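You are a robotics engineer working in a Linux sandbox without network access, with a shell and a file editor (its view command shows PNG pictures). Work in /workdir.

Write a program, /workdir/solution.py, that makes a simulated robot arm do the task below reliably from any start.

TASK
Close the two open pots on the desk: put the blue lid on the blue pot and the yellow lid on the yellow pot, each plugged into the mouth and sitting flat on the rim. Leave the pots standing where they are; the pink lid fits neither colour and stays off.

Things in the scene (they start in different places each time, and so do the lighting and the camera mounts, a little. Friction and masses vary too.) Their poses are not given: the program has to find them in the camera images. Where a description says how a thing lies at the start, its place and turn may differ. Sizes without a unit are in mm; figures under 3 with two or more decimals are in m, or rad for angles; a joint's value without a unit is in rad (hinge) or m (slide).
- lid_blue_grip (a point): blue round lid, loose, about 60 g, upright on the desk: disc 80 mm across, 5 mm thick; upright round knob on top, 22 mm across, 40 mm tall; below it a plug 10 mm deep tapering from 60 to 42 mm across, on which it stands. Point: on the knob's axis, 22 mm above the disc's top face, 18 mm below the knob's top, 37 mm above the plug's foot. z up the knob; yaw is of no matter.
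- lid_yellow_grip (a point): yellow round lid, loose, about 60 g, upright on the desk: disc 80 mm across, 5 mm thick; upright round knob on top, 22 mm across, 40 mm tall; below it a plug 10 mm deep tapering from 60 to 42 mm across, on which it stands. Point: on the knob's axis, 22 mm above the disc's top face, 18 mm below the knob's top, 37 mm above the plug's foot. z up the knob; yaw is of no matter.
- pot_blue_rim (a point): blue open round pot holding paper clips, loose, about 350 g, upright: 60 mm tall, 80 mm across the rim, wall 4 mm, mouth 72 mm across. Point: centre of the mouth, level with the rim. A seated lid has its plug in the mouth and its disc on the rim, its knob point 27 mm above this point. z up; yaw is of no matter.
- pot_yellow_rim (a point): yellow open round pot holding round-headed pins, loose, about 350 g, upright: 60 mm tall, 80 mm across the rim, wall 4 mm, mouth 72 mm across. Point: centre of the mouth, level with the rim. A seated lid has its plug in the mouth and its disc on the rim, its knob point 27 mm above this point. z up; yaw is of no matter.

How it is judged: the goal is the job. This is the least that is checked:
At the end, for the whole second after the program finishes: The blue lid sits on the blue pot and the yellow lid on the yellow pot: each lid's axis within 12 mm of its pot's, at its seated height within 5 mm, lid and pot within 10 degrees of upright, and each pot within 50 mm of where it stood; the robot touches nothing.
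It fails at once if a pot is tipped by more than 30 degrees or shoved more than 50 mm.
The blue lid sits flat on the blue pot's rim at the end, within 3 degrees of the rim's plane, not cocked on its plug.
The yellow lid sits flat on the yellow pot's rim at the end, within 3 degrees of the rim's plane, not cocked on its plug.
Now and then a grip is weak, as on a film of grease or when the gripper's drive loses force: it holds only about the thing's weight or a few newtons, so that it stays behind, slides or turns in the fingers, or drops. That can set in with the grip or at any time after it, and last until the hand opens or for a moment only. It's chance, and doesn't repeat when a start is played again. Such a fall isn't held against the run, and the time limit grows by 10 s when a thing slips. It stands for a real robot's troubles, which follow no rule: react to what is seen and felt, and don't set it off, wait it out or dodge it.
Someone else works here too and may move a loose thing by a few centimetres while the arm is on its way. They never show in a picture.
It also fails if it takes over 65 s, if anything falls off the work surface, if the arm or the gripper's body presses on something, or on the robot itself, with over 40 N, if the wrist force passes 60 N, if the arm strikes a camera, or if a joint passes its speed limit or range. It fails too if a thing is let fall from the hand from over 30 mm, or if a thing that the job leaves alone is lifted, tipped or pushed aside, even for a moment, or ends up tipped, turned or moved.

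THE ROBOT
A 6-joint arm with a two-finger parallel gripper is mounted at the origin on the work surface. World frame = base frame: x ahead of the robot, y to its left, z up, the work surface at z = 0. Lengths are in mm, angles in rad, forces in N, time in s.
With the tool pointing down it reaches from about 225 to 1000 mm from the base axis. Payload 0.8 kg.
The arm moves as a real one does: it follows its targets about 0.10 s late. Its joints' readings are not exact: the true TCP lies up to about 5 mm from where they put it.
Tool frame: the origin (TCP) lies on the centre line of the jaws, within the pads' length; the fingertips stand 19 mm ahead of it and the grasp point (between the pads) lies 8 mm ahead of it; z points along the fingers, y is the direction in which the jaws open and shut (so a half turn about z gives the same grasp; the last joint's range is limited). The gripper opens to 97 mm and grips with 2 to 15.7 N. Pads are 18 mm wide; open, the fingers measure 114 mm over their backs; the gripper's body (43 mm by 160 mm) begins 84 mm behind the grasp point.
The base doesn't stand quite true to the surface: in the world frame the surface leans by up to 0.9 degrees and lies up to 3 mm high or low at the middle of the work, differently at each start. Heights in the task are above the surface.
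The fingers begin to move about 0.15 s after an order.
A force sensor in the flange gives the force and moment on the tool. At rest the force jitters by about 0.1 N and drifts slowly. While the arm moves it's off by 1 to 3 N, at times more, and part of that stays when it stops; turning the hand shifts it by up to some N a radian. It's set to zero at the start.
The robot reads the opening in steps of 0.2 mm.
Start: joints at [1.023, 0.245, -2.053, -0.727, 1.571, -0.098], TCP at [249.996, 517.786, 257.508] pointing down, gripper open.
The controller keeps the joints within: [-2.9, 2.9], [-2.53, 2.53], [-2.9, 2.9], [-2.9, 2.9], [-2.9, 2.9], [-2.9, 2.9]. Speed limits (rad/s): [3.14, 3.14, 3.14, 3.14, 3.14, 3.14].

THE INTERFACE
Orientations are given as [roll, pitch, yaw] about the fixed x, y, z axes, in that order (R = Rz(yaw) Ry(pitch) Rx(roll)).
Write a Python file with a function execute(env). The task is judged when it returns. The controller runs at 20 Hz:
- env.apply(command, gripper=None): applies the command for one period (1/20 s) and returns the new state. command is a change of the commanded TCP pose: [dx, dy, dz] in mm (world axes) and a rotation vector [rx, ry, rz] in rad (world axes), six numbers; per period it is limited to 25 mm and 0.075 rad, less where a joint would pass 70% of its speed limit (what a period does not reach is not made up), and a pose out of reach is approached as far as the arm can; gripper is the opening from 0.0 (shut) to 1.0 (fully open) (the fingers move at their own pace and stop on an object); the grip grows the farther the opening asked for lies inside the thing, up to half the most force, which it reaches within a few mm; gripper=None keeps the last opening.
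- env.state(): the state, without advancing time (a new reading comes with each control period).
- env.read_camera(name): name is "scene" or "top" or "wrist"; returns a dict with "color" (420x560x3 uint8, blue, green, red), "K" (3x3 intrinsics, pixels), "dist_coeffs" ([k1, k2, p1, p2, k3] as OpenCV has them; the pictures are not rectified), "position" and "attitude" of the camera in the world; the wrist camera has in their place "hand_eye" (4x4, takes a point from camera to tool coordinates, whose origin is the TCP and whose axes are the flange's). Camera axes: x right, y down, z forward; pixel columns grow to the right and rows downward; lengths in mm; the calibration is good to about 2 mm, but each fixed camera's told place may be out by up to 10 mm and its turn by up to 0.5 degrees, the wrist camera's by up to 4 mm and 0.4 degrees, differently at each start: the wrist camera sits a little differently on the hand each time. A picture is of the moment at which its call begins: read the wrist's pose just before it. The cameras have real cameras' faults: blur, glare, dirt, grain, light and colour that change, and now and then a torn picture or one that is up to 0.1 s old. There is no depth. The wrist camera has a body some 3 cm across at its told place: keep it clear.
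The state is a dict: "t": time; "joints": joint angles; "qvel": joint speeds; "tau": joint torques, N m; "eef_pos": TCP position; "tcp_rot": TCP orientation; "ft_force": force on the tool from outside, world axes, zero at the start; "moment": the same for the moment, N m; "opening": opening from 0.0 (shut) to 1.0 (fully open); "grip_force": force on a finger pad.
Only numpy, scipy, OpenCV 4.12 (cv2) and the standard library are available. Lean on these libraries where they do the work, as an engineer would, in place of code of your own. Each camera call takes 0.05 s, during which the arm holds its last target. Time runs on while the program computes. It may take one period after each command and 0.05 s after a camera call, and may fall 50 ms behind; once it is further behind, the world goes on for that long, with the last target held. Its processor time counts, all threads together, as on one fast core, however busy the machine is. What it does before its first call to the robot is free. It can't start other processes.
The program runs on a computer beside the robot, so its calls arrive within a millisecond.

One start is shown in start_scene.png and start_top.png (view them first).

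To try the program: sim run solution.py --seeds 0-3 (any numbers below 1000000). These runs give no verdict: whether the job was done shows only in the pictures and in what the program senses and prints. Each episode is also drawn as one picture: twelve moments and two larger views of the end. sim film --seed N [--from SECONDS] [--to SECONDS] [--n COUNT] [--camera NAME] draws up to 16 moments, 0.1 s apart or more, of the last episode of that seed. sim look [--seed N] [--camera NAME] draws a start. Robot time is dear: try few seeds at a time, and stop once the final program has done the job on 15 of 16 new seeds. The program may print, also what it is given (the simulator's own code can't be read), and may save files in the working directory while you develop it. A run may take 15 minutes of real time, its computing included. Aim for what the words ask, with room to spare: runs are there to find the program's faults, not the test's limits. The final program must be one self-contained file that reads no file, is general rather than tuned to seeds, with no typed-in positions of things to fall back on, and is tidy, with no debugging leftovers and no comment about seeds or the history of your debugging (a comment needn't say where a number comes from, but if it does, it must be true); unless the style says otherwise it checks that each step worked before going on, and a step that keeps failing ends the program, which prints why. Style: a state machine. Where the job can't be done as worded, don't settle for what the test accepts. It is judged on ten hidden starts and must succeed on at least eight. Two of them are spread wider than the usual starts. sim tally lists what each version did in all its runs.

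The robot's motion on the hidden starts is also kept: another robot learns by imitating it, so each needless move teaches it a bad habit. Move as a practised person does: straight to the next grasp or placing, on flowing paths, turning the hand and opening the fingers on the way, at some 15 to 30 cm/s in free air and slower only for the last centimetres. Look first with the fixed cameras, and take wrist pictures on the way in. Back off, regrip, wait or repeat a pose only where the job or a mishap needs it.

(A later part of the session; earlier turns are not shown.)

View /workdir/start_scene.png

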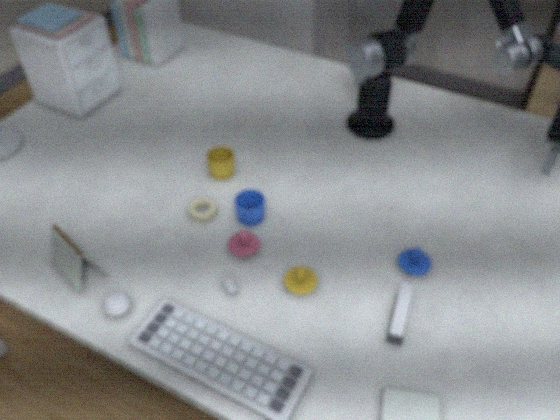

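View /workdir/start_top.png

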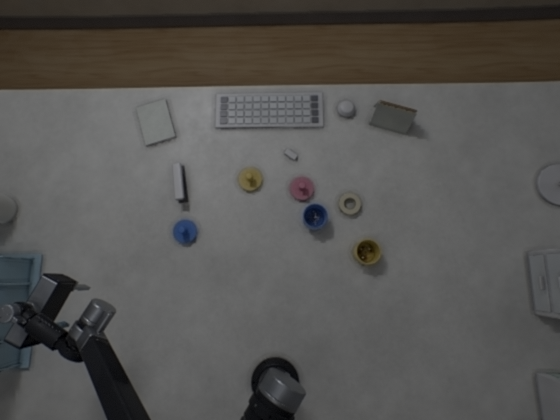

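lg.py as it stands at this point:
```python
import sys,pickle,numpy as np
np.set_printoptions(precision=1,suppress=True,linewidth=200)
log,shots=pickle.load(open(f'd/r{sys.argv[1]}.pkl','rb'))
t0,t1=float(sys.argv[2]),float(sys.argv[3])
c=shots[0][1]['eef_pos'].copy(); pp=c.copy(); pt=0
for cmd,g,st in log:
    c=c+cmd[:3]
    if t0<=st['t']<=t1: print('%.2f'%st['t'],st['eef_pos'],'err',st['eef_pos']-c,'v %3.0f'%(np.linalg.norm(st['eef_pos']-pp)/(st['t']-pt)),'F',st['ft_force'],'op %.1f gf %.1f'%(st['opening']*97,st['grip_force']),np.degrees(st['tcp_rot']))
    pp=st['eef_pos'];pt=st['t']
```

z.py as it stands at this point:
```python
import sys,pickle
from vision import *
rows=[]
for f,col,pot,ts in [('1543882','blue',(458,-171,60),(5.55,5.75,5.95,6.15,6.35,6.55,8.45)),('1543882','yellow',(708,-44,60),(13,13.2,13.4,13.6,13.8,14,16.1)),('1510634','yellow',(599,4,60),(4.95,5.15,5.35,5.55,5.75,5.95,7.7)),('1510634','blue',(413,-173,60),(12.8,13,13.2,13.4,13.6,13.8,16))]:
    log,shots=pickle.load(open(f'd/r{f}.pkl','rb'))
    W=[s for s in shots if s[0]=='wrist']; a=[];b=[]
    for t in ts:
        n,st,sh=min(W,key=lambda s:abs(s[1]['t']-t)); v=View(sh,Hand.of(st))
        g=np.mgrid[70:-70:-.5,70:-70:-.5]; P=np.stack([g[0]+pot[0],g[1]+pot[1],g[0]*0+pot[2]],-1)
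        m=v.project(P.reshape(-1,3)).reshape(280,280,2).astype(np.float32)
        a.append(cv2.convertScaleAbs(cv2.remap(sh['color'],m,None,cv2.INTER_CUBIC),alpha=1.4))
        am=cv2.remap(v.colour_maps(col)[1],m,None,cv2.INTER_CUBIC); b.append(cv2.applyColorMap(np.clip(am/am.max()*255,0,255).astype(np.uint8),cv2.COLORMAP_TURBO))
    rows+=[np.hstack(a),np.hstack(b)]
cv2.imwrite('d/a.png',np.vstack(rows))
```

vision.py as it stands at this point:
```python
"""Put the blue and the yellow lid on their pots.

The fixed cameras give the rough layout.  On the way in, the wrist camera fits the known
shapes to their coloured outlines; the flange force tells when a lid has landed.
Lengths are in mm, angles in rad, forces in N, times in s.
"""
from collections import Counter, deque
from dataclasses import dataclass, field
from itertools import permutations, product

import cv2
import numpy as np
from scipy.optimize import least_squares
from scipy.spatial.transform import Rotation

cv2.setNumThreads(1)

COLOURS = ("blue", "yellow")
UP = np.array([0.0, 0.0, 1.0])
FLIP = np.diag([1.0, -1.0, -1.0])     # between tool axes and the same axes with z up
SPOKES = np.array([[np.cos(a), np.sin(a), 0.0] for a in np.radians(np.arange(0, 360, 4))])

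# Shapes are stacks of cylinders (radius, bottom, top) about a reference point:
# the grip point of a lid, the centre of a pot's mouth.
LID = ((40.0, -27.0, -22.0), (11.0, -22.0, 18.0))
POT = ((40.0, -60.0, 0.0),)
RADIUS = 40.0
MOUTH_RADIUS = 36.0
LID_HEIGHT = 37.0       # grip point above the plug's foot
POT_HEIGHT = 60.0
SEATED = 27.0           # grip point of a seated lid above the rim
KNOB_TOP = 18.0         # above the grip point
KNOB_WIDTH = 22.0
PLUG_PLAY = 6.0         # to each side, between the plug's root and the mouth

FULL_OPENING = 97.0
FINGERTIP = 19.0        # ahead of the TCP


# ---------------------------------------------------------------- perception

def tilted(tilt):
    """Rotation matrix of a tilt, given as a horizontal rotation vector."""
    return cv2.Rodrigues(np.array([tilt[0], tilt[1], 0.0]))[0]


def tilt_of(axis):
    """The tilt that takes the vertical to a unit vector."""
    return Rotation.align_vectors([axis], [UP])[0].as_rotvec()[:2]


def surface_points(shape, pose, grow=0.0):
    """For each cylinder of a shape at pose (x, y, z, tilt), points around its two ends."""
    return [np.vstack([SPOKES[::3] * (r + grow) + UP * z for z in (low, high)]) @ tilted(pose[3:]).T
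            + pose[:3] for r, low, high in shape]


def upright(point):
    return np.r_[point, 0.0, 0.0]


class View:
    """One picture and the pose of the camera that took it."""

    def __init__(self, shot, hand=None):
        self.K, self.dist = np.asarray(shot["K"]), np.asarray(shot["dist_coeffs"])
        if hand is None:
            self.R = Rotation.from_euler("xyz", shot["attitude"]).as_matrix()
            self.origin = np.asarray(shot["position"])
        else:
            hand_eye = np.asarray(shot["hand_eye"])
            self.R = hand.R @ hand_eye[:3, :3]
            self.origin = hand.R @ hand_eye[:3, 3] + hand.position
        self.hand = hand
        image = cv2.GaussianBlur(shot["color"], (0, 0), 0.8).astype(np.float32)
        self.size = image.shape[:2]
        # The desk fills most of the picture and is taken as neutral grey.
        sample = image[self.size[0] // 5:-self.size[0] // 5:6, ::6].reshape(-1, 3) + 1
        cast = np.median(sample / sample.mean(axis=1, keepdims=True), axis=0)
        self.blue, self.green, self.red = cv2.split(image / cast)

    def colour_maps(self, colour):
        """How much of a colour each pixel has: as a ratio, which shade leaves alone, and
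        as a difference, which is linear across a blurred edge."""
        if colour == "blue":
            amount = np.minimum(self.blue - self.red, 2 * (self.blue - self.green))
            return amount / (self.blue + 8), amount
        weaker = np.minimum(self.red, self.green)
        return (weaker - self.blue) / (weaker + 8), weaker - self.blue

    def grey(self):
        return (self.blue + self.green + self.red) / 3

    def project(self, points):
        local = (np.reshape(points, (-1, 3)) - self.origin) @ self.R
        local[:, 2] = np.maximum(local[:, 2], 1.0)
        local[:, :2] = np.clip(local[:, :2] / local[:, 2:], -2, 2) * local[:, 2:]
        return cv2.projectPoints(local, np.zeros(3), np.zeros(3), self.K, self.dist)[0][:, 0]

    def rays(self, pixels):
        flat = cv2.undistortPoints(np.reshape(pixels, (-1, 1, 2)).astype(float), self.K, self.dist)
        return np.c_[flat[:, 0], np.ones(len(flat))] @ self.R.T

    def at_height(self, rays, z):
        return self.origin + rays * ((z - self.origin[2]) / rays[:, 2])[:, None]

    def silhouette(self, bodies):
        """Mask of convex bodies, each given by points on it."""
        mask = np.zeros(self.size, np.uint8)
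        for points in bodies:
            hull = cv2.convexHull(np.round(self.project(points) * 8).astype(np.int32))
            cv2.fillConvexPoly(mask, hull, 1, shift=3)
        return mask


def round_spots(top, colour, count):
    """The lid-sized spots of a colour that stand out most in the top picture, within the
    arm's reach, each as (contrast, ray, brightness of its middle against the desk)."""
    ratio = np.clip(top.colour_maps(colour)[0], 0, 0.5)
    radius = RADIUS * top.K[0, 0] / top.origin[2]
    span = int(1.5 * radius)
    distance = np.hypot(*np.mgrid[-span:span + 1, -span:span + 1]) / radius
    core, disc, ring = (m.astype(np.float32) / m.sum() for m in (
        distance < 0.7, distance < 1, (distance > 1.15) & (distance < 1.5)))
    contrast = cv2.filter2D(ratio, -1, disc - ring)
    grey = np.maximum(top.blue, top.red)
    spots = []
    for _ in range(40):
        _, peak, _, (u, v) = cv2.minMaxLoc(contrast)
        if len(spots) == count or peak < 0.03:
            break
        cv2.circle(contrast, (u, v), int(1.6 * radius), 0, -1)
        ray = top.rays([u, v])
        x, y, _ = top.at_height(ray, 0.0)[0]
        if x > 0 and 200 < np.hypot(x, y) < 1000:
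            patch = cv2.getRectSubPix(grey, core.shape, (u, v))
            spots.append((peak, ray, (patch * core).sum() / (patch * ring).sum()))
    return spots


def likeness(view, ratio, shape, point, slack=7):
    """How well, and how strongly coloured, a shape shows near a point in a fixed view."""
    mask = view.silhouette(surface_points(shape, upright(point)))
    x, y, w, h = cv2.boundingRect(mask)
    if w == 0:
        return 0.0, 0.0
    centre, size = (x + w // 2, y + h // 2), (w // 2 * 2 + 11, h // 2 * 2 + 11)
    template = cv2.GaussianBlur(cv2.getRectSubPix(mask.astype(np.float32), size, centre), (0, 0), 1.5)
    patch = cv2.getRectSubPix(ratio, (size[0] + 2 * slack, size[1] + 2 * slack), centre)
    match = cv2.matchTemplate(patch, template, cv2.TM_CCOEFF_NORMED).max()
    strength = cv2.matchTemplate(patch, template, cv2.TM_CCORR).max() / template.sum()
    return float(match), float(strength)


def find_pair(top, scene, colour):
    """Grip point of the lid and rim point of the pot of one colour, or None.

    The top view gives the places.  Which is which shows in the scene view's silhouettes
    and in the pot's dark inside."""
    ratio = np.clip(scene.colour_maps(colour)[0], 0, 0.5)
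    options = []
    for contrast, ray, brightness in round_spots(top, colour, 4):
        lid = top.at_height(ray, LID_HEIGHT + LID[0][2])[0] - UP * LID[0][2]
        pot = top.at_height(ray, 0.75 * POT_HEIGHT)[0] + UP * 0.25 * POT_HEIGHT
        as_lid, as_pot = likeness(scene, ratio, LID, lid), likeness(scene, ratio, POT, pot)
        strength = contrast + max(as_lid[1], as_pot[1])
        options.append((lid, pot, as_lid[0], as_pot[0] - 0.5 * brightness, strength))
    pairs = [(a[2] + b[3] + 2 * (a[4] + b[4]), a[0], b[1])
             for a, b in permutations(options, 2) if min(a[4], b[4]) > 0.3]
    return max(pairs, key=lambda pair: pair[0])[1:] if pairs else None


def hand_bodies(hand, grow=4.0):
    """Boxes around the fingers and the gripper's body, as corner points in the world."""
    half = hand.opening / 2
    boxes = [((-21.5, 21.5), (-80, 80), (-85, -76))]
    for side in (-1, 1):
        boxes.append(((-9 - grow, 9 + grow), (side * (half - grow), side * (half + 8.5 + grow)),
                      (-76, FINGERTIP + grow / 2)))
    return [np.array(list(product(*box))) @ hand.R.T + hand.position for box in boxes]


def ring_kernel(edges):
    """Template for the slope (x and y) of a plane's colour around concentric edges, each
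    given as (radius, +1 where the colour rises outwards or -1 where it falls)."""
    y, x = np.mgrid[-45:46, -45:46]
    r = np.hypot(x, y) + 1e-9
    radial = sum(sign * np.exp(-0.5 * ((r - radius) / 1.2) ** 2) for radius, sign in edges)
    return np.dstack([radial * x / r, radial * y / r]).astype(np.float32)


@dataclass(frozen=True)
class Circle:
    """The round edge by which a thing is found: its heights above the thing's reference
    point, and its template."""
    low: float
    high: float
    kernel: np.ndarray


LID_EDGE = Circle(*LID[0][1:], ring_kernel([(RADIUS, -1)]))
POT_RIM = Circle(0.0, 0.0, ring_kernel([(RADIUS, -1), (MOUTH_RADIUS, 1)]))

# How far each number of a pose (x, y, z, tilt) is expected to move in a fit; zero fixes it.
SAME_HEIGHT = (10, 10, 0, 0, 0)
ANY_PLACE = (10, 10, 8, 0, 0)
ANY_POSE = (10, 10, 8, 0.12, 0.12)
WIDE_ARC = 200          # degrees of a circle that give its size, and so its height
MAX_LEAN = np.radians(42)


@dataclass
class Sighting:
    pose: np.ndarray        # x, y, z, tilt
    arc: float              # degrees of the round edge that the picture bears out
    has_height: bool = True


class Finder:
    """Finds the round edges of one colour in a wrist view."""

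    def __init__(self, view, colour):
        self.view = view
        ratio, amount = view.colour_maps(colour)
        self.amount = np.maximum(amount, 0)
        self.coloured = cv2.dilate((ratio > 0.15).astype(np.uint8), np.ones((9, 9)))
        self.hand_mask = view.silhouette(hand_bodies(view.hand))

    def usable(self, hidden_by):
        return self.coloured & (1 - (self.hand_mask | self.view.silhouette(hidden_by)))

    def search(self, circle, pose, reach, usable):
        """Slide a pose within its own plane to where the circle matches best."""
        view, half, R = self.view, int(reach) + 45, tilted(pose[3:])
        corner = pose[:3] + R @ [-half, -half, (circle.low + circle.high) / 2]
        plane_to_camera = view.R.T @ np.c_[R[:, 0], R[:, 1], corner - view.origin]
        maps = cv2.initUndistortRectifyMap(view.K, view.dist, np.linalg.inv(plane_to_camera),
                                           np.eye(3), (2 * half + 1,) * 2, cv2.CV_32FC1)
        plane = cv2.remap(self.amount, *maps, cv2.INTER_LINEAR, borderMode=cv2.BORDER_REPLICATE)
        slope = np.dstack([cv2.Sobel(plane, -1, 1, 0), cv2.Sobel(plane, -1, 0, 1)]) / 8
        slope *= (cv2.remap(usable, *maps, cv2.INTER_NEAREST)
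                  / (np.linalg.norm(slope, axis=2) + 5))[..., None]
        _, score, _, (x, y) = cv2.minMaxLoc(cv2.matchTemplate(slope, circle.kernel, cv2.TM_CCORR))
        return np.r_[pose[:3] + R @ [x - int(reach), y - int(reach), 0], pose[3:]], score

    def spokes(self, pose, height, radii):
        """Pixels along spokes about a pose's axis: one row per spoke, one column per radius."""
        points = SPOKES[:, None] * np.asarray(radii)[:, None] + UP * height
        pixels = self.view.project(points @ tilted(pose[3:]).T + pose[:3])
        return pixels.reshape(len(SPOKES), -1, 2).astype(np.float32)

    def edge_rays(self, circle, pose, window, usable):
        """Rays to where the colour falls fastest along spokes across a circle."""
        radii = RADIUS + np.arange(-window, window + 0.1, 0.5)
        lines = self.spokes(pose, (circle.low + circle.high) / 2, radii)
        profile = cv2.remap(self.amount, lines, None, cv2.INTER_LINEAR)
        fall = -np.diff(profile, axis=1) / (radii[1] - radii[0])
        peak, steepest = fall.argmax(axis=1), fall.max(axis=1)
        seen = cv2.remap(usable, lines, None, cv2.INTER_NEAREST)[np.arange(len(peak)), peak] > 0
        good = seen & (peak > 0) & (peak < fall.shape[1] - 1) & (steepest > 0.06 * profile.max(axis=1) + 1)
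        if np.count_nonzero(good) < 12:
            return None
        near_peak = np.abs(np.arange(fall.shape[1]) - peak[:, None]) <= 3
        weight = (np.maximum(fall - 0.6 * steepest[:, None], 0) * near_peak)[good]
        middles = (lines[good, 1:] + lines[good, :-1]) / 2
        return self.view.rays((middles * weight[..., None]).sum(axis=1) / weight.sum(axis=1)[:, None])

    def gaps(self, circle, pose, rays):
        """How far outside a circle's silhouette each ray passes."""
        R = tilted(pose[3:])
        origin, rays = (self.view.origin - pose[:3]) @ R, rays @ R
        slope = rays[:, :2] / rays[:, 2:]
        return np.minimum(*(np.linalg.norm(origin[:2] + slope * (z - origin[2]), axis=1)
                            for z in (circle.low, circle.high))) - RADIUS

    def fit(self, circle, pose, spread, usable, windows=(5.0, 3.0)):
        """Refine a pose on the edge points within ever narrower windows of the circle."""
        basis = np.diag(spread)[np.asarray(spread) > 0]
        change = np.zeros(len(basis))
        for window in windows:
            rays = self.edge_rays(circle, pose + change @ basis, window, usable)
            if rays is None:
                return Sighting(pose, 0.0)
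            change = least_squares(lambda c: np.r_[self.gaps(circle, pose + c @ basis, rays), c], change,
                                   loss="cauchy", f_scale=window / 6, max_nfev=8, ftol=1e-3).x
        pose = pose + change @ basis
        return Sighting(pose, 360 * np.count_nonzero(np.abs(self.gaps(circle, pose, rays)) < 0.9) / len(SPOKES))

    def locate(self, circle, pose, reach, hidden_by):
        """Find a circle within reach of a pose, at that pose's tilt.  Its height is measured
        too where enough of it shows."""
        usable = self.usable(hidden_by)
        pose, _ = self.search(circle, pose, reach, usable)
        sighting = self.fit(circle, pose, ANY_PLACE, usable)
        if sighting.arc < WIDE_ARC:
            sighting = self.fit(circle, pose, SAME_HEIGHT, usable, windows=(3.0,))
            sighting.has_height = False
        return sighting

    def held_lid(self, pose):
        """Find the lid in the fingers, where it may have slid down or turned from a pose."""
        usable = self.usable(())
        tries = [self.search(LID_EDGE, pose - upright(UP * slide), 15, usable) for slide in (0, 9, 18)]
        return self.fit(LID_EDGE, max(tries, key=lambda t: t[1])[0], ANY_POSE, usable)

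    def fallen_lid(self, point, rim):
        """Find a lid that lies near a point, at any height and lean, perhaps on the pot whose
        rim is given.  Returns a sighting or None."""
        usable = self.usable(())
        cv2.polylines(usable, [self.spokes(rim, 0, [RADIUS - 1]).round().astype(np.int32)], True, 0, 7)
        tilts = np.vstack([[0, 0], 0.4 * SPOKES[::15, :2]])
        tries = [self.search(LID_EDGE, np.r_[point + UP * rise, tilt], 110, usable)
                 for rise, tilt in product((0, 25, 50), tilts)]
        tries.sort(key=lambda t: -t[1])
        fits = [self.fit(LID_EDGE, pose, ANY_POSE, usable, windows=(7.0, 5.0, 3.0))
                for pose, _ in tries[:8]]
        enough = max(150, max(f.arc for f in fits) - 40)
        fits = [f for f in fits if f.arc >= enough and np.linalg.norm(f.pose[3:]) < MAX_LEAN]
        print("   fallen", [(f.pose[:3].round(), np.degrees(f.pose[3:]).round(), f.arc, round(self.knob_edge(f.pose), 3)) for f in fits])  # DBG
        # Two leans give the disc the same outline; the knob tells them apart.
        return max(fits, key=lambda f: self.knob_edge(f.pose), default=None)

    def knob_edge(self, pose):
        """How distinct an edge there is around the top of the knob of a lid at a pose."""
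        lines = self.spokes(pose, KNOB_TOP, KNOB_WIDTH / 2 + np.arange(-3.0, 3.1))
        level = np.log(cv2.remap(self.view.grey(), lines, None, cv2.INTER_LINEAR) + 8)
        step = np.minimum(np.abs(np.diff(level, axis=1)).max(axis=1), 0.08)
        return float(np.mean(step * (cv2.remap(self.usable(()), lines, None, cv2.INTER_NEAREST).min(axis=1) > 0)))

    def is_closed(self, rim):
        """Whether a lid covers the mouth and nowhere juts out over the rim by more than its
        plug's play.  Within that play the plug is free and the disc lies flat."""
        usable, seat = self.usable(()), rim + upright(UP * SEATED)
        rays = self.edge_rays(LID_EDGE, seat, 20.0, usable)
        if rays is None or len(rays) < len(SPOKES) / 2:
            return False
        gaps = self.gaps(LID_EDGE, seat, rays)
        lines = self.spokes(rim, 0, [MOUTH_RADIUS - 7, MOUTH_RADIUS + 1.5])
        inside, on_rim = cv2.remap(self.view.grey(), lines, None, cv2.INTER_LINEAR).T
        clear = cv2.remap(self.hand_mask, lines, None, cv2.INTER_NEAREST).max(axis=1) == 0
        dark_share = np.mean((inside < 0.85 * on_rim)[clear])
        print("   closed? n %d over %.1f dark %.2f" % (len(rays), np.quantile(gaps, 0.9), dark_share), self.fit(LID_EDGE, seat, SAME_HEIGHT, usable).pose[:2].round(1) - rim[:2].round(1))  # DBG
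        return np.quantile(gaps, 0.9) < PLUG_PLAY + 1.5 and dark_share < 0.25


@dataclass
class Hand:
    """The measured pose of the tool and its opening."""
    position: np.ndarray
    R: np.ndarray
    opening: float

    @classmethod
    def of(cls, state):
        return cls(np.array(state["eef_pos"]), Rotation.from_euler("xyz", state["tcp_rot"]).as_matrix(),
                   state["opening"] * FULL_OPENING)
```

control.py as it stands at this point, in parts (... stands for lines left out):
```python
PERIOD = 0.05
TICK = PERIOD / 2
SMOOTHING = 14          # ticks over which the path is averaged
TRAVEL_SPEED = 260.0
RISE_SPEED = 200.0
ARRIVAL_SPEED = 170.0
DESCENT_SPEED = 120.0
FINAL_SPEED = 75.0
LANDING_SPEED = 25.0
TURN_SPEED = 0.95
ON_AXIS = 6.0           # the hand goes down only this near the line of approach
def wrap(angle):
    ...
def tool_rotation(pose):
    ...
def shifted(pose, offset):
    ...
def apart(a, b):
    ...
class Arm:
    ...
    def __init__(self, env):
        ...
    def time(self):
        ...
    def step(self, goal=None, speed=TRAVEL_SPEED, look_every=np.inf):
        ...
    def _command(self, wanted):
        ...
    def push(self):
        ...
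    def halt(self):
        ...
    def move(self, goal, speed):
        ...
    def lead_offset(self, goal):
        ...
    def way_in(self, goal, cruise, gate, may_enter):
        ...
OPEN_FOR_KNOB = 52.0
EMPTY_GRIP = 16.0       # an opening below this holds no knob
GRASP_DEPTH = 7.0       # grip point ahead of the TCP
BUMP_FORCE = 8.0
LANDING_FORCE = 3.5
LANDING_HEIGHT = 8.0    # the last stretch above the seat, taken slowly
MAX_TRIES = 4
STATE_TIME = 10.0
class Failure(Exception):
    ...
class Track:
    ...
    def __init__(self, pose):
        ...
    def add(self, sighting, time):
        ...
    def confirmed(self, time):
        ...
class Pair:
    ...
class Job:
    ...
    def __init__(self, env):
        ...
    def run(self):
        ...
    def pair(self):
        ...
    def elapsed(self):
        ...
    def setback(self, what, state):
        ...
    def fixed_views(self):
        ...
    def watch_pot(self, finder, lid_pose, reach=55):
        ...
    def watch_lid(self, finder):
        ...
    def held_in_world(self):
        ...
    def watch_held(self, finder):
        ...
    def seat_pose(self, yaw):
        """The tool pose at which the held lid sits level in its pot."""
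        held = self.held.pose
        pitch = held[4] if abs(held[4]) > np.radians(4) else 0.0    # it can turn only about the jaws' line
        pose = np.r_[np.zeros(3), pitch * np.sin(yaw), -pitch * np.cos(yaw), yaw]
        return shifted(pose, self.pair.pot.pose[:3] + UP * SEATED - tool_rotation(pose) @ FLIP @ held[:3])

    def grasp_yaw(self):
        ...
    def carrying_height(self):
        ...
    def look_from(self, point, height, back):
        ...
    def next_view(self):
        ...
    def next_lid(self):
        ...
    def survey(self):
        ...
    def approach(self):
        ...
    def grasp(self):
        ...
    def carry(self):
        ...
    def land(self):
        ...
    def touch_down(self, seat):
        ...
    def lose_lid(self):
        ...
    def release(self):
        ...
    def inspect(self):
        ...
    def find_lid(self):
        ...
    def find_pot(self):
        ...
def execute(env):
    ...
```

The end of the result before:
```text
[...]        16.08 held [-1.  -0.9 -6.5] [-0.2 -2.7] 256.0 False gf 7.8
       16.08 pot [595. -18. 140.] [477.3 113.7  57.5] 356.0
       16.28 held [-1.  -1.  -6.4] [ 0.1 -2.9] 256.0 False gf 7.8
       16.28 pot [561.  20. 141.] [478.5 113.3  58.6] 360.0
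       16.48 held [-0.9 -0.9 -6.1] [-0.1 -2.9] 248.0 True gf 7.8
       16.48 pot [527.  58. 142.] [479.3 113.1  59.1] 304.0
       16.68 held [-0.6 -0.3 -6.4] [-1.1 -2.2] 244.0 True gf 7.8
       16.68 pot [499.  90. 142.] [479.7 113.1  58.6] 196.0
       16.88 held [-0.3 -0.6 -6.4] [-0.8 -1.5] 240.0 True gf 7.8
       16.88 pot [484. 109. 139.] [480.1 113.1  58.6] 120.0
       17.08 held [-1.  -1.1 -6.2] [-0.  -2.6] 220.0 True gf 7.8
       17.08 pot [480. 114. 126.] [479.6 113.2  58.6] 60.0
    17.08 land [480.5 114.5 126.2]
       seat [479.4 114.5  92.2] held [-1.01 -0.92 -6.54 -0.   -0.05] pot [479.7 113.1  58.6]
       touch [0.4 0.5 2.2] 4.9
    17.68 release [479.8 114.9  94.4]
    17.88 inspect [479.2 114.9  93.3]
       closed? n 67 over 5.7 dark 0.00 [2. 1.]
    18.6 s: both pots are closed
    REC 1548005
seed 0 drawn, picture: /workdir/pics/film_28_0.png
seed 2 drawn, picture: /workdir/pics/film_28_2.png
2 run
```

```bash
cd /workdir; cat > z2.py <<'E'
import sys,pickle
from vision import *
rows=[]
for f,col,pot,t0 in [('1510634','yellow',(598.6,6.7,64.2),6.0),('1510634','blue',(416,-172.1,62.7),11.4),('1548005','blue',(692.5,190.4,63.3),11.7),('1548005','yellow',(479.7,113.1,58.6),17.9)]:
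    log,shots=pickle.load(open(f'd/r{f}.pkl','rb'))
    n,st,sh=[s for s in shots if s[0]=='wrist' and s[1]['t']>t0][0]; v=View(sh,Hand.of(st)); F=Finder(v,col)
    rim=upright(pot); seat=rim+upright(UP*27); rays=F.edge_rays(LID_EDGE,seat,20.,F.usable(()))
    c=v.project(rim[:3])[0].astype(int); im=cv2.resize(sh['color'][c[1]-80:c[1]+80,c[0]-80:c[0]+80],None,fx=3,fy=3,interpolation=cv2.INTER_CUBIC); im2=im.copy()
    for p in v.project(v.origin+rays*200): cv2.circle(im2,tuple(((p-c+80.5)*3).astype(int)),2,(0,0,255),-1)
    for p in F.spokes(rim,0,[40])[:,0]: cv2.circle(im2,tuple(((p-c+80.5)*3).astype(int)),1,(0,255,0),-1)
    rows.append(np.vstack([im,im2]))
cv2.imwrite('d/a.png',np.hstack(rows))
E
python3 z2.py | tail -3; python3 lg.py 1548005 7.3 12.6 | cut -c1-100
```

View /workdir/d/a.png

```text
7.33 [ 532.9 -262.6   54.1] err [0.2 0.4 6.1] v  88 F [-0.6  0.2 -1.1] op 52.0 gf 0.0 [-179.9   -0.1
7.38 [ 532.9 -262.7   51.2] err [0.3 0.3 5.8] v  57 F [-0.2 -0.3  0.1] op 52.0 gf 0.0 [-180.    -0.1
7.43 [ 532.9 -262.7   48.3] err [0.5 0.2 5.8] v  58 F [-0.  -1.1  0.6] op 52.0 gf 0.0 [180.   -0.1  
7.53 [ 532.5 -262.4   43.3] err [0.1 0.4 2.5] v  50 F [ 0.2 -1.1  0.2] op 52.0 gf 0.0 [-179.9   -0.1
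7.58 [ 532.5 -262.4   42.2] err [0.1 0.4 1.8] v  23 F [ 0.1 -0.7  0.6] op 52.0 gf 0.0 [-180.    -0.1
7.63 [ 532.5 -262.4   41.4] err [0.2 0.3 1.1] v  15 F [-0.2 -0.8 -0.1] op 52.0 gf 0.0 [-180.    -0.1
7.68 [ 532.5 -262.4   41.1] err [0.2 0.3 0.7] v   7 F [-0.2 -1.2 -0.2] op 48.7 gf 0.0 [-180.    -0.1
7.73 [ 532.6 -262.5   41.1] err [0.2 0.3 0.7] v   1 F [-0.2 -0.8 -0.2] op 42.8 gf 0.0 [180.   -0.1  
7.78 [ 532.6 -262.5   41.1] err [0.2 0.3 0.8] v   1 F [-0.4 -0.8 -0.1] op 35.9 gf 0.0 [180.   -0.1  
7.83 [ 532.6 -262.5   41.1] err [0.2 0.3 0.8] v   0 F [-0.  -0.8 -0.2] op 28.6 gf 0.0 [180.   -0.1  
7.88 [ 532.6 -262.5   41.2] err [0.3 0.3 0.8] v   1 F [-0.1 -1.4  0.7] op 21.9 gf 8.4 [180.   -0.1  
7.93 [ 532.6 -262.5   41.2] err [0.3 0.3 0.8] v   0 F [-0.2 -1.1 -0.1] op 21.9 gf 7.8 [180.   -0.1  
7.98 [ 532.6 -262.5   41.2] err [ 0.3  0.3 -1.4] v   0 F [-0.  -0.9 -0.3] op 21.9 gf 7.8 [180.   -0.
8.08 [ 532.6 -262.5   41.1] err [ 0.2  0.3 -6.8] v   1 F [ 0.2 -1.   1.7] op 21.9 gf 7.8 [-180.    -
8.13 [ 531.6 -261.9   41.5] err [ -0.7   0.9 -11.7] v  24 F [-0.2 -0.5 -1.3] op 21.9 gf 7.8 [-179.7 
8.18 [ 530.7 -261.3   44.6] err [ -1.7   1.4 -19.4] v  65 F [-0.2 -1.2 -1.4] op 21.9 gf 7.8 [-179.4 
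8.28 [ 531.3 -261.7   58.9] err [ -1.1   1.1 -19. ] v 144 F [-0.3 -0.9 -0.7] op 21.9 gf 7.8 [-179.7 
8.33 [ 530.7 -261.3   66.4] err [ -1.7   1.4 -21.5] v 149 F [-0.  -0.4 -1.3] op 21.9 gf 7.8 [-179.5 
8.38 [ 530.1 -260.9   76. ] err [ -2.3   1.8 -26.9] v 193 F [ 0.7 -0.5 -1.2] op 21.9 gf 7.8 [-179.4 
8.48 [ 529.3 -260.4   97.1] err [ -4.1  -0.3 -18.7] v 211 F [ 1.3 -1.6 -0. ] op 21.9 gf 7.8 [-179.6 
8.53 [ 528.2 -259.7  104.4] err [ -6.6  -3.5 -18.2] v 149 F [ 0.9 -0.2 -1. ] op 21.9 gf 7.8 [-179.4 
8.58 [ 528.2 -258.1  112.3] err [-10.  -11.1 -17.9] v 161 F [-0.3 -2.4 -2.6] op 21.9 gf 7.8 [-179.4 
8.68 [ 532.5 -249.8  126.2] err [-10.5 -15.8  -8.5] v 167 F [-0.1 -1.5 -0.3] op 21.9 gf 7.8 [-179.6 
8.73 [ 535.7 -243.2  130. ] err [-11.3 -20.1  -6. ] v 166 F [ 1.3 -2.3 -2.5] op 21.9 gf 7.8 [-179.7 
8.78 [ 540.  -233.5  132.7] err [-11.6 -22.5  -3.4] v 219 F [-0.3 -2.  -0.6] op 21.9 gf 7.8 [-179.7 
8.83 [ 544.5 -222.2  134.2] err [-11.6 -23.4  -2.1] v 245 F [-1.1 -2.1  0.1] op 21.9 gf 7.8 [-179.7 
8.88 [ 549.2 -210.2  134.7] err [-11.5 -23.6  -1.8] v 258 F [-0.7 -1.  -1. ] op 21.9 gf 7.8 [-179.7 
8.93 [ 553.5 -197.8  134.6] err [-11.6 -23.4  -2. ] v 262 F [-0.7 -0.  -1.4] op 21.9 gf 7.8 [-179.7 
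8.98 [ 557.8 -185.2  134.5] err [-14.1 -29.1  -2.4] v 266 F [-1.3 -2.2 -0.4] op 21.9 gf 7.8 [-179.6 
9.08 [ 567.  -160.8  135.5] err [-11.7 -23.   -1.6] v 261 F [ 0.1 -2.1 -1.3] op 21.9 gf 7.8 [-179.7 
9.13 [ 571.  -150.1  136.2] err [-12.2 -24.5  -1.1] v 229 F [-0.5 -2.8 -2.2] op 21.9 gf 7.8 [-179.7 
9.18 [ 576.  -137.6  137.3] err [-11.8 -24.2  -0.1] v 270 F [ 0.9 -0.4 -2.3] op 21.9 gf 7.8 [-179.8 
9.23 [ 580.9 -125.1  138.6] err [-11.4 -23.8   1. ] v 270 F [ 0.9  0.6 -1.8] op 21.9 gf 7.8 [-179.9 
9.28 [ 585.8 -112.8  140. ] err [-11.  -23.8   2.3] v 266 F [ 0.2 -1.7 -0.6] op 21.9 gf 7.8 [180.   
9.33 [ 590.6 -100.7  140.9] err [-10.7 -23.8   2.9] v 262 F [ 1.1 -0.9 -0.5] op 21.9 gf 7.8 [179.9  
9.38 [595.2 -88.4 141.3] err [-12.9 -29.8   3.1] v 263 F [-1.  -1.8 -0.2] op 21.9 gf 7.8 [179.9  -0.
9.48 [604.4 -64.1 141.7] err [-10.4 -23.8   3.3] v 260 F [-0.6 -0.9 -1.2] op 21.9 gf 7.8 [179.8  -0.
9.53 [608.2 -53.4 141.7] err [-11.1 -25.3   3.2] v 227 F [-0.1 -1.9 -1.3] op 21.9 gf 7.8 [179.9  -0.
9.58 [612.9 -40.8 141.9] err [-11.  -24.9   3.2] v 268 F [ 1.  -1.4 -1.9] op 21.9 gf 7.8 [179.9  -0.
9.63 [617.8 -28.3 142.1] err [-10.7 -24.5   3.2] v 269 F [ 0.1 -2.4 -1.4] op 21.9 gf 7.8 [179.9  -0.
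9.68 [622.4 -15.9 142.3] err [-10.5 -24.3   3.3] v 264 F [ 1.2 -1.9 -1.5] op 21.9 gf 7.8 [179.9  -0.
9.73 [627.   -3.7 142.5] err [-10.4 -24.3   3.3] v 261 F [ 0.3 -2.2 -1.6] op 21.9 gf 7.8 [179.9  -0.
9.78 [631.6   8.6 142.7] err [-12.6 -30.3   3.2] v 262 F [-1.4 -2.5 -1.1] op 21.9 gf 7.8 [179.9  -0.
9.88 [641.1  33.  143.1] err [ -9.9 -24.2   3.5] v 262 F [-0.2 -1.2 -1.3] op 21.9 gf 7.8 [179.9  -0.
9.93 [644.9  43.7 143. ] err [-10.6 -25.7   3.2] v 226 F [-0.6 -2.8 -1.1] op 21.9 gf 7.8 [179.9  -0.
9.98 [649.7  56.4 143.1] err [-12.6 -31.3   3. ] v 272 F [-1.2 -1.4  0.1] op 21.9 gf 7.8 [179.9  -0.
10.08 [659.7  81.6 143.6] err [ -9.1 -24.4   3.2] v 272 F [-0.3 -1.5 -0.2] op 21.9 gf 7.8 [179.9  -0
10.13 [663.3  92.5 143.5] err [ -9.3 -25.4   2.6] v 229 F [-0.3 -2.6 -0.6] op 21.9 gf 7.8 [179.9  -0
10.18 [667.7 105.2 143.6] err [-10.1 -29.5   2.1] v 268 F [-1.4 -2.7 -1.4] op 21.9 gf 7.8 [180.   -0
10.28 [675.9 129.3 144.5] err [ -6.2 -20.8   2.3] v 255 F [ 0.2 -1.4 -0.5] op 21.9 gf 7.8 [179.9  -0
10.33 [678.6 138.8 144.5] err [ -6.  -20.9   1.8] v 198 F [ 0.2 -1.7 -1.4] op 21.9 gf 7.8 [179.9  -0
10.38 [681.6 149.7 144.6] err [ -5.8 -22.    1.9] v 226 F [-0.9 -0.4 -0.2] op 21.9 gf 7.8 [180.   -0
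10.48 [686.9 168.9 144.8] err [ -2.5 -11.4   3.4] v 199 F [-0.5 -0.3 -0.8] op 21.9 gf 7.8 [179.9  -0
10.53 [688.3 175.  144. ] err [-2.2 -9.7  4.3] v 127 F [-0.1 -0.3 -1.1] op 21.9 gf 7.8 [179.9  -0.2 
10.58 [689.6 180.8 142.5] err [-1.9 -8.3  6.6] v 122 F [ 0.6 -0.7 -0.5] op 21.9 gf 7.8 [179.9  -0.2 
10.68 [690.9 188.7 137.2] err [-1.1 -2.3  6.3] v  96 F [ 0.3  0.3 -1. ] op 21.9 gf 7.8 [-179.9   -0.
10.73 [691.2 190.3 134.3] err [-1.  -1.1  7. ] v  67 F [-0.4 -0.5 -0.7] op 21.9 gf 7.8 [-179.9   -0.
10.78 [691.7 191.3 130.8] err [-0.6 -0.5  9.2] v  73 F [-0.5 -0.5 -0.3] op 21.9 gf 7.8 [-179.9   -0.
10.88 [692.5 191.9 123.1] err [0.2 0.  7.1] v  78 F [-1.  -1.2 -0.8] op 21.9 gf 7.8 [-179.9   -0.   
10.93 [693.3 192.1 120.4] err [1.  0.2 7.9] v  57 F [-0.2 -0.9 -0.3] op 21.9 gf 7.8 [180.   -0.1  57
10.98 [694.  192.2 117.3] err [1.6 0.3 7.8] v  64 F [ 0.2 -0.4 -0.4] op 21.9 gf 7.8 [179.9  -0.2  57
11.03 [694.5 192.3 114.1] err [2.1 0.4 7.4] v  65 F [-0.3 -0.7 -0.5] op 21.9 gf 7.8 [179.9  -0.2  57
11.08 [695.  192.4 111.2] err [2.5 0.5 6.9] v  58 F [-0.1 -0.6  0.1] op 21.9 gf 7.8 [179.8  -0.3  57
11.13 [695.4 192.5 108.7] err [2.9 0.6 6.5] v  50 F [-0.3 -0.1 -0.6] op 21.9 gf 7.8 [179.8  -0.3  57
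11.18 [695.3 192.5 106.4] err [2.9 0.6 5.9] v  46 F [ 0.1 -0.7 -0.4] op 21.9 gf 7.8 [179.8  -0.3  57
11.23 [694.8 192.4 104.1] err [2.4 0.5 4.9] v  48 F [-0.5 -0.6 -0.4] op 21.9 gf 7.8 [179.8  -0.3  57
11.28 [694.3 192.3 102.1] err [1.9 0.4 4.1] v  42 F [-0.7  0.2  0.4] op 21.9 gf 7.8 [179.9  -0.2  57
11.33 [693.9 192.2 100.4] err [1.5 0.3 3.7] v  34 F [-0.7 -1.1 -0.9] op 21.9 gf 7.8 [179.9  -0.2  57
11.38 [693.6 192.1  99. ] err [1.2 0.3 3.6] v  28 F [-0.3 -1.3 -0.7] op 21.9 gf 7.8 [179.9  -0.2  57
11.43 [693.5 192.1  97.7] err [1.1 0.2 3.6] v  26 F [-0.1 -0.1 -0.2] op 21.9 gf 7.8 [179.9  -0.2  57
11.48 [693.6 192.1  96.9] err [1.2 0.3 3.9] v  18 F [-1.5 -1.2  4.9] op 21.9 gf 7.8 [179.9  -0.2  57
11.53 [694.2 192.3  96.8] err [ 1.8  0.4 -1.1] v  11 F [-1.4 -1.6  7.7] op 21.9 gf 7.8 [179.8  -0.3 
11.58 [694.2 192.3  96.8] err [ 1.8  0.4 -1. ] v   0 F [-0.7 -1.9  6.1] op 21.9 gf 7.8 [179.8  -0.3 
11.63 [694.2 192.3  96.8] err [ 1.7  0.4 -1. ] v   0 F [ 0.6 -1.3  6.5] op 21.9 gf 7.8 [179.8  -0.3 
11.68 [693.  192.2  95.8] err [ 0.6  0.3 -2.1] v  31 F [-0.4 -1.3 -0.8] op 25.1 gf 0.0 [180.   -0.1 
11.73 [692.7 192.3  95.6] err [ 0.3  0.4 -3.4] v   7 F [ 0.  -0.8 -0.1] op 31.1 gf 0.0 [-180.    -0.
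11.78 [692.4 192.3  95.3] err [-0.   0.4 -6.1] v   8 F [ 0.6 -0.8  0.7] op 38.0 gf 0.0 [-179.9    0.
11.83 [691.7 192.2  95.5] err [-0.7  0.3 -9.8] v  14 F [ 0.4 -0.9 -0.1] op 45.3 gf 0.0 [-179.8    0.
11.88 [691.2 192.1  97.7] err [ -1.2   0.2 -13. ] v  45 F [ 0.2 -1.3 -0.6] op 49.7 gf 0.0 [-179.7   
11.93 [690.7 192.  101.9] err [ -1.7   0.1 -15.6] v  84 F [ 0.2 -0.3  0.2] op 51.2 gf 0.0 [-179.7   
11.98 [690.  191.9 107.7] err [ -2.4  -0.  -18. ] v 118 F [-0.7  0.1  0.3] op 51.8 gf 0.0 [-179.6   
12.03 [689.1 191.7 114.9] err [ -3.4  -0.2 -20.5] v 144 F [ 0.  -0.9 -0.9] op 51.8 gf 0.0 [-179.6   
12.08 [688.5 191.6 123.6] err [ -4.   -0.3 -24.6] v 174 F [ 0.1  0.6 -1.3] op 52.0 gf 0.0 [-179.5   
12.18 [689.9 191.9 143.8] err [ -2.6   2.7 -13.9] v 202 F [ 1.5 -0.   0.9] op 52.0 gf 0.0 [-179.8   
12.23 [690.1 191.9 150.8] err [ -2.4   6.9 -11.1] v 141 F [ 1.8 -1.5  0.1] op 52.0 gf 0.0 [-179.9   
12.28 [690.  191.1 157.1] err [-2.5 12.2 -7.6] v 126 F [-0.2 -0.4  0.8] op 52.0 gf 0.0 [-179.9    0.
12.33 [690.4 187.7 162.1] err [-2.1 16.7 -3.7] v 122 F [0.4 0.6 0.3] op 52.0 gf 0.0 [-180.    -0.1  
12.38 [692.  181.8 166.1] err [-0.5 20.5  0.7] v 147 F [-1.   0.6  0.5] op 52.0 gf 0.0 [179.9  -0.2 
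12.43 [694.2 173.5 168.9] err [ 1.6 23.7  4.4] v 181 F [0.2 0.8 0.9] op 52.0 gf 0.0 [179.7  -0.3  58
12.48 [694.9 162.7 169. ] err [ 2.3 25.9  5.5] v 216 F [ 0.6 -1.6  0. ] op 52.0 gf 0.0 [179.8  -0.3 
12.53 [694.8 150.1 167.6] err [ 2.2 26.3  5.1] v 253 F [ 0.1 -0.6 -1.1] op 52.0 gf 0.0 [179.8  -0.2 
12.58 [694.5 136.9 165.8] err [ 1.9 26.   4.4] v 268 F [ 0.1 -1.4 -1.2] op 52.0 gf 0.0 [179.9  -0.2
```

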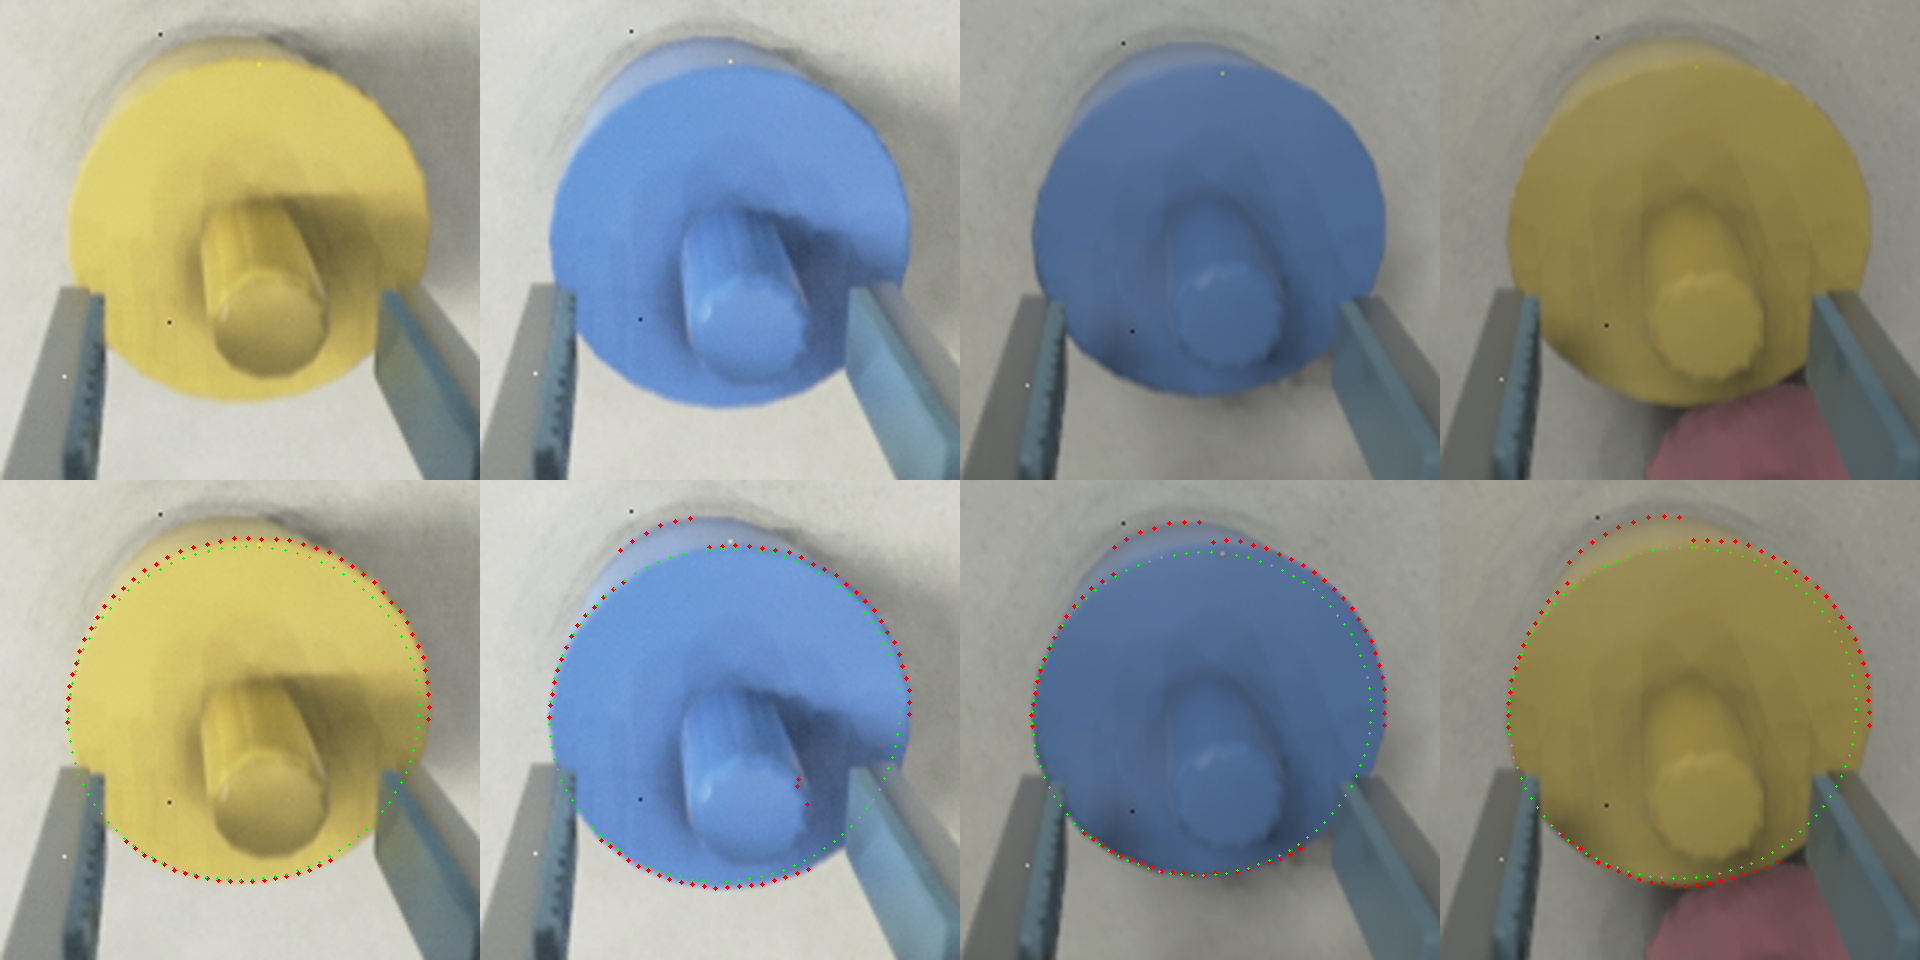

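```bash
cd /workdir; python3 - <<'E'
s=open('vision.py').read()
s=s.replace("""        gaps = self.gaps(LID_EDGE, seat, rays)
""","""        on_foot = np.abs(self.gaps(POT_RIM, rim - upright(UP * POT_HEIGHT), rays)) < 1.5
        gaps = np.where(on_foot, 0, self.gaps(LID_EDGE, seat, rays))
""")
s=s.replace("LID_EDGE = Circle(*LID[0][1:], ring","LID_EDGE = Circle(-24.0, -22.0, ring")
open('vision.py','w').write(s)
s=open('control.py').read()
s=s.replace("abs(held[4]) > np.radians(4)","abs(held[4]) > np.radians(6)")
open('control.py','w').write(s)
E
cat > t3.py <<'E'
import sys,pickle
from vision import *
np.set_printoptions(precision=1,suppress=True,linewidth=200)
for f,col,pot,ts in [('1510634','yellow',(600,6.4,64.2),(2.1,2.3,2.5,2.7,4.2,6.0)),('1510634','blue',(416,-172.1,62.7),(11.4,)),('1548005','blue',(692.5,190.4,63.3),(9.9,10.1,11.7)),('1548005','yellow',(478.5,113.1,58.6),(12.9,16,16.2,17.9)),('1543882','blue',(459.5,-169.5,62),(5.7,7.8,8,8.4)),('1543882','yellow',(708,-44,58),(13.1,15.8,16.2))]:
    log,shots=pickle.load(open(f'd/r{f}.pkl','rb'))
    for t0 in ts:
        n,st,sh=[s for s in shots if s[0]=='wrist' and s[1]['t']>t0][0]; v=View(sh,Hand.of(st)); F=Finder(v,col)
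        print(f,col,t0,end=''); F.is_closed(upright(pot))
for f,col,t in [('1510634','yellow',4),('1510634','blue',9),('1548005','blue',8.5),('1548005','yellow',15.2),('1543882','blue',4.5),('1543882','yellow',12.1)]:
    log,shots=pickle.load(open(f'd/r{f}.pkl','rb'))
    n,st,sh=[s for s in shots if s[0]=='wrist' and s[1]['t']>t][0]; h=Hand.of(st); F=Finder(View(sh,h),col)
    s=F.held_lid(upright(h.position-UP*7)); print((s.pose[:3]-h.position)@h.R@FLIP,np.degrees(tilt_of(tilted(s.pose[3:])@UP@h.R@FLIP)),s.arc)
E
python3 t3.py
cat > hook.py <<'E'


# development only: scripted mishaps, chosen by the start
_step = Arm.step
_run = Job.run
def run(self):
    Arm.job = self; Arm.done = set(); Arm.until = -1
    _run(self)
def step(self, *a, **k):
    job = Arm.job
    keep = self.opening
    if job.held is not None and self.opening == 0 and not all(p.closed for p in job.pairs):
        pair = job.pair; i = list(job.pairs).index(pair)
        if i not in Arm.done and self.hand.position[2] > 110 and apart(self.hand.position, pair.pot.pose) < DROP_AT[i]:
            Arm.done.add(i); Arm.until = self.time + 0.22; print("EMULATED DROP", self.time)
    if self.time < Arm.until and keep == 0: self.opening = 25
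    r = _step(self, *a, **k)
    self.opening = keep
    return r
Arm.step = step; Job.run = run
E
(cat vision.py control.py hook.py rec.py; echo "DROP_AT=(95,60)") > drop.py; sim run drop.py --seeds 3-4 2>&1 | grep -v -e ' pot \[' -e ' held \[' -e ' lid \[' | sed 's/array//g;s/np.float64//g' | cut -c1-700
```

```text
1510634 yellow 2.1   closed? n 86 over 2.0 dark 0.71 [0.1 6.2]
1510634 yellow 2.3   closed? n 79 over 1.3 dark 0.94 [0.  5.5]
1510634 yellow 2.5   closed? n 81 over 1.1 dark 0.92 [0.  5.4]
1510634 yellow 2.7   closed? n 85 over 1.6 dark 0.90 [-0.1  5.5]
1510634 yellow 4.2   closed? n 79 over 2.2 dark 0.98 [0.1 5.2]
1510634 yellow 6.0   closed? n 65 over 1.5 dark 0.19 [1.  1.4]
1510634 blue 11.4   closed? n 68 over 1.6 dark 0.00 [1.4 0.3]
1548005 blue 9.9   closed? n 69 over 0.0 dark 0.54 [0.1 0.3]
1548005 blue 10.1   closed? n 90 over -0.6 dark 0.83 [ 0.9 -0.1]
1548005 blue 11.7   closed? n 68 over 3.3 dark 0.00 [2.7 1.7]
1548005 yellow 12.9   closed? n 88 over 1.5 dark 0.81 [ 1.3 -0.9]
1548005 yellow 16   closed? n 90 over 0.7 dark 1.00 [ 0.6 -0.6]
1548005 yellow 16.2   closed? n 90 over 0.7 dark 0.87 [ 3.5 -0.1]
1548005 yellow 17.9   closed? n 65 over 3.7 dark 0.00 [3.1 1.5]
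1543882 blue 5.7   closed? n 87 over 2.3 dark 0.93 [1.8 4.3]
1543882 blue 7.8   closed? n 63 over 4.7 dark 0.12 [ 1.6 -4.5]
1543882 blue 8   closed? n 73 over 4.7 dark 0.03 [ 1.8 -4.3]
1543882 blue 8.4   closed? n 83 over 4.7 dark 0.02 [ 1.5 -0.9]
1543882 yellow 13.1   closed? n 90 over 0.1 dark 0.86 [1.5 1.3]
1543882 yellow 15.8   closed? n 74 over 2.2 dark 0.00 [2.1 0.2]
1543882 yellow 16.2   closed? n 86 over 2.5 dark 0.01 [2.4 0.2]
[-0.5 -1.3 -6.3] [-0.  -0.3] 256.0
[-0.  -1.2 -6.7] [-0.5 -0. ] 256.0
[ 0.  -0.6 -6.6] [-0.9  0. ] 256.0
[ 0.1 -0.6 -6.7] [-0.9 -1.2] 252.0
[ 0.4  2.3 -7. ] [0.5 0.5] 256.0
[ 0.2  2.3 -6.9] [ 0.4 -0.1] 256.0
seed 3: ran (17.68 s, 0.23 s of it while the program computed)
  peaks (forces smoothed over 0.04 s; joint_speed as a share of its limit): {'wrist_N': 17.25, 'joint_speed': 0.38}; upsets: ['lid_blue was moved 25 mm at 2.3 s']
  printed:
    0.00 survey [249.8 517.4 256.7]
    [('yellow', ([391., 214.]), ([ 534., -334.])), ('blue', ([536., -56.]), ([ 684., -165.]))]
    0.00 approach [249.8 517.4 256.7]
    2.60 grasp [393.9 222.2  47.6]
    3.05 carry [393.3 221.8  42.6]
    EMULATED DROP 5.65
    6.2 s, yellow: the lid slipped from the fingers
    6.20 find_lid [ 536.8 -326.1  130.8]
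       closed? n 65 over 9.6 dark 0.04 [-0.3  1.7]
       fallen [(([ 550., -313.,   80.]), ([-15.,  37.]), (204.0), 0.015), (([ 533., -321.,   87.]), ([2., 1.]), (200.0), 0.006), (([ 533., -322.,   87.]), ([3., 1.]), (200.0), 0.009), (([ 533., -321.,   87.]), ([3., 1.]), (200.0), 0.008)]
    6.50 approach [ 537.8 -327.4  128.4]
    8.58 grasp [ 559.4 -307.9   88. ]
    9.0 s, yellow: the fingers did not close on the knob
    9.03 find_lid [ 557.2 -309.4   85.6]
       closed? n 80 over 3.1 dark 0.00 [-1.6 -2.8]
    11.03 approach [ 559.6 -312.2  166.8]
    13.18 grasp [526.3 -28.3  51.8]
    13.63 carry [526.1 -28.5  43.7]
    EMULATED DROP 14.9833
    15.5 s, blue: the lid slipped from the fingers
    15.48 find_lid [ 685.4 -156.1  129.5]
       closed? n 65 over 6.3 dark 0.04 [ 1.4 -0.9]
    16.4 s: both pots are closed
    REC 1532439
seed 4: ran (23.84 s, 0.19 s of it while the program computed)
  peaks (forces smoothed over 0.04 s; joint_speed as a share of its limit): {'wrist_N': 21.77, 'joint_speed': 0.38}
  printed:
    0.00 survey [249.7 517.4 256.7]
    [('blue', ([ 428., -308.]), ([470., 229.])), ('yellow', ([ 597., -125.]), ([673., 228.]))]
    0.00 approach [249.7 517.4 256.7]
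    4.55 grasp [ 439.9 -316.    50.2]
    5.00 carry [ 440.1 -316.3   47. ]
    EMULATED DROP 7.5
    8.1 s, blue: the lid slipped from the fingers
    8.05 find_lid [472.1 224.  133.2]
       closed? n 65 over 5.1 dark 0.00 [-2.3 -0.3]
    8.90 approach [474.1 226.8 167.3]
    11.50 grasp [ 612.  -128.2   49.1]
    11.95 carry [ 609.6 -127.5   45. ]
    EMULATED DROP 13.9
    14.4 s, yellow: the lid slipped from the fingers
    14.40 find_lid [681.3 231.7 128.4]
       closed? n 50 over 10.6 dark 0.13 [0. 0.]
       fallen [(([696., 220.,  96.]), ([  1., -10.]), (244.0), 0.023), (([696., 220.,  96.]), ([  1., -10.]), (244.0), 0.023), (([696., 220.,  97.]), ([  1., -10.]), (244.0), 0.022), (([696., 219.,  97.]), ([  3., -10.]), (220.0), 0.014), (([703., 213.,  85.]), ([0., 0.]), (236.0), 0.014), (([703., 213.,  86.]), ([1., 0.]), (236.0), 0.014), (([703., 213.,  84.]), ([-0.,  0.]), (236.0), 0.015), (([696., 220.,  97.]), ([  1., -10.]), (240.0), 0.022)]
    15.00 approach [683.9 233.4 128.7]
    16.49 grasp [689.4 221.7 105.5]
    16.94 carry [693.8 218.9 100.9]
    18.19 land [692.6 217.1 124.8]
       touch [4.  1.1 8.9] 9.8
    18.7 s, yellow: the lid met something above its seat
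    18.69 find_pot [697.1 217.5 101.3]
    19.99 carry [649.7 147.2 186.2]
    21.09 land [702.6 219.2 126.6]
       touch [1.4 1.5 1. ] 7.0
    21.64 release [702.7 219.3 101.3]
    21.84 inspect [701.5 219.   99.9]
       closed? n 65 over 3.0 dark 0.08 [ 1.2 -0.3]
    22.5 s: both pots are closed
    REC 1534018
seed 3 drawn, picture: /workdir/pics/film_30_3.png
seed 4 drawn, picture: /workdir/pics/film_30_4.png
2 run
```

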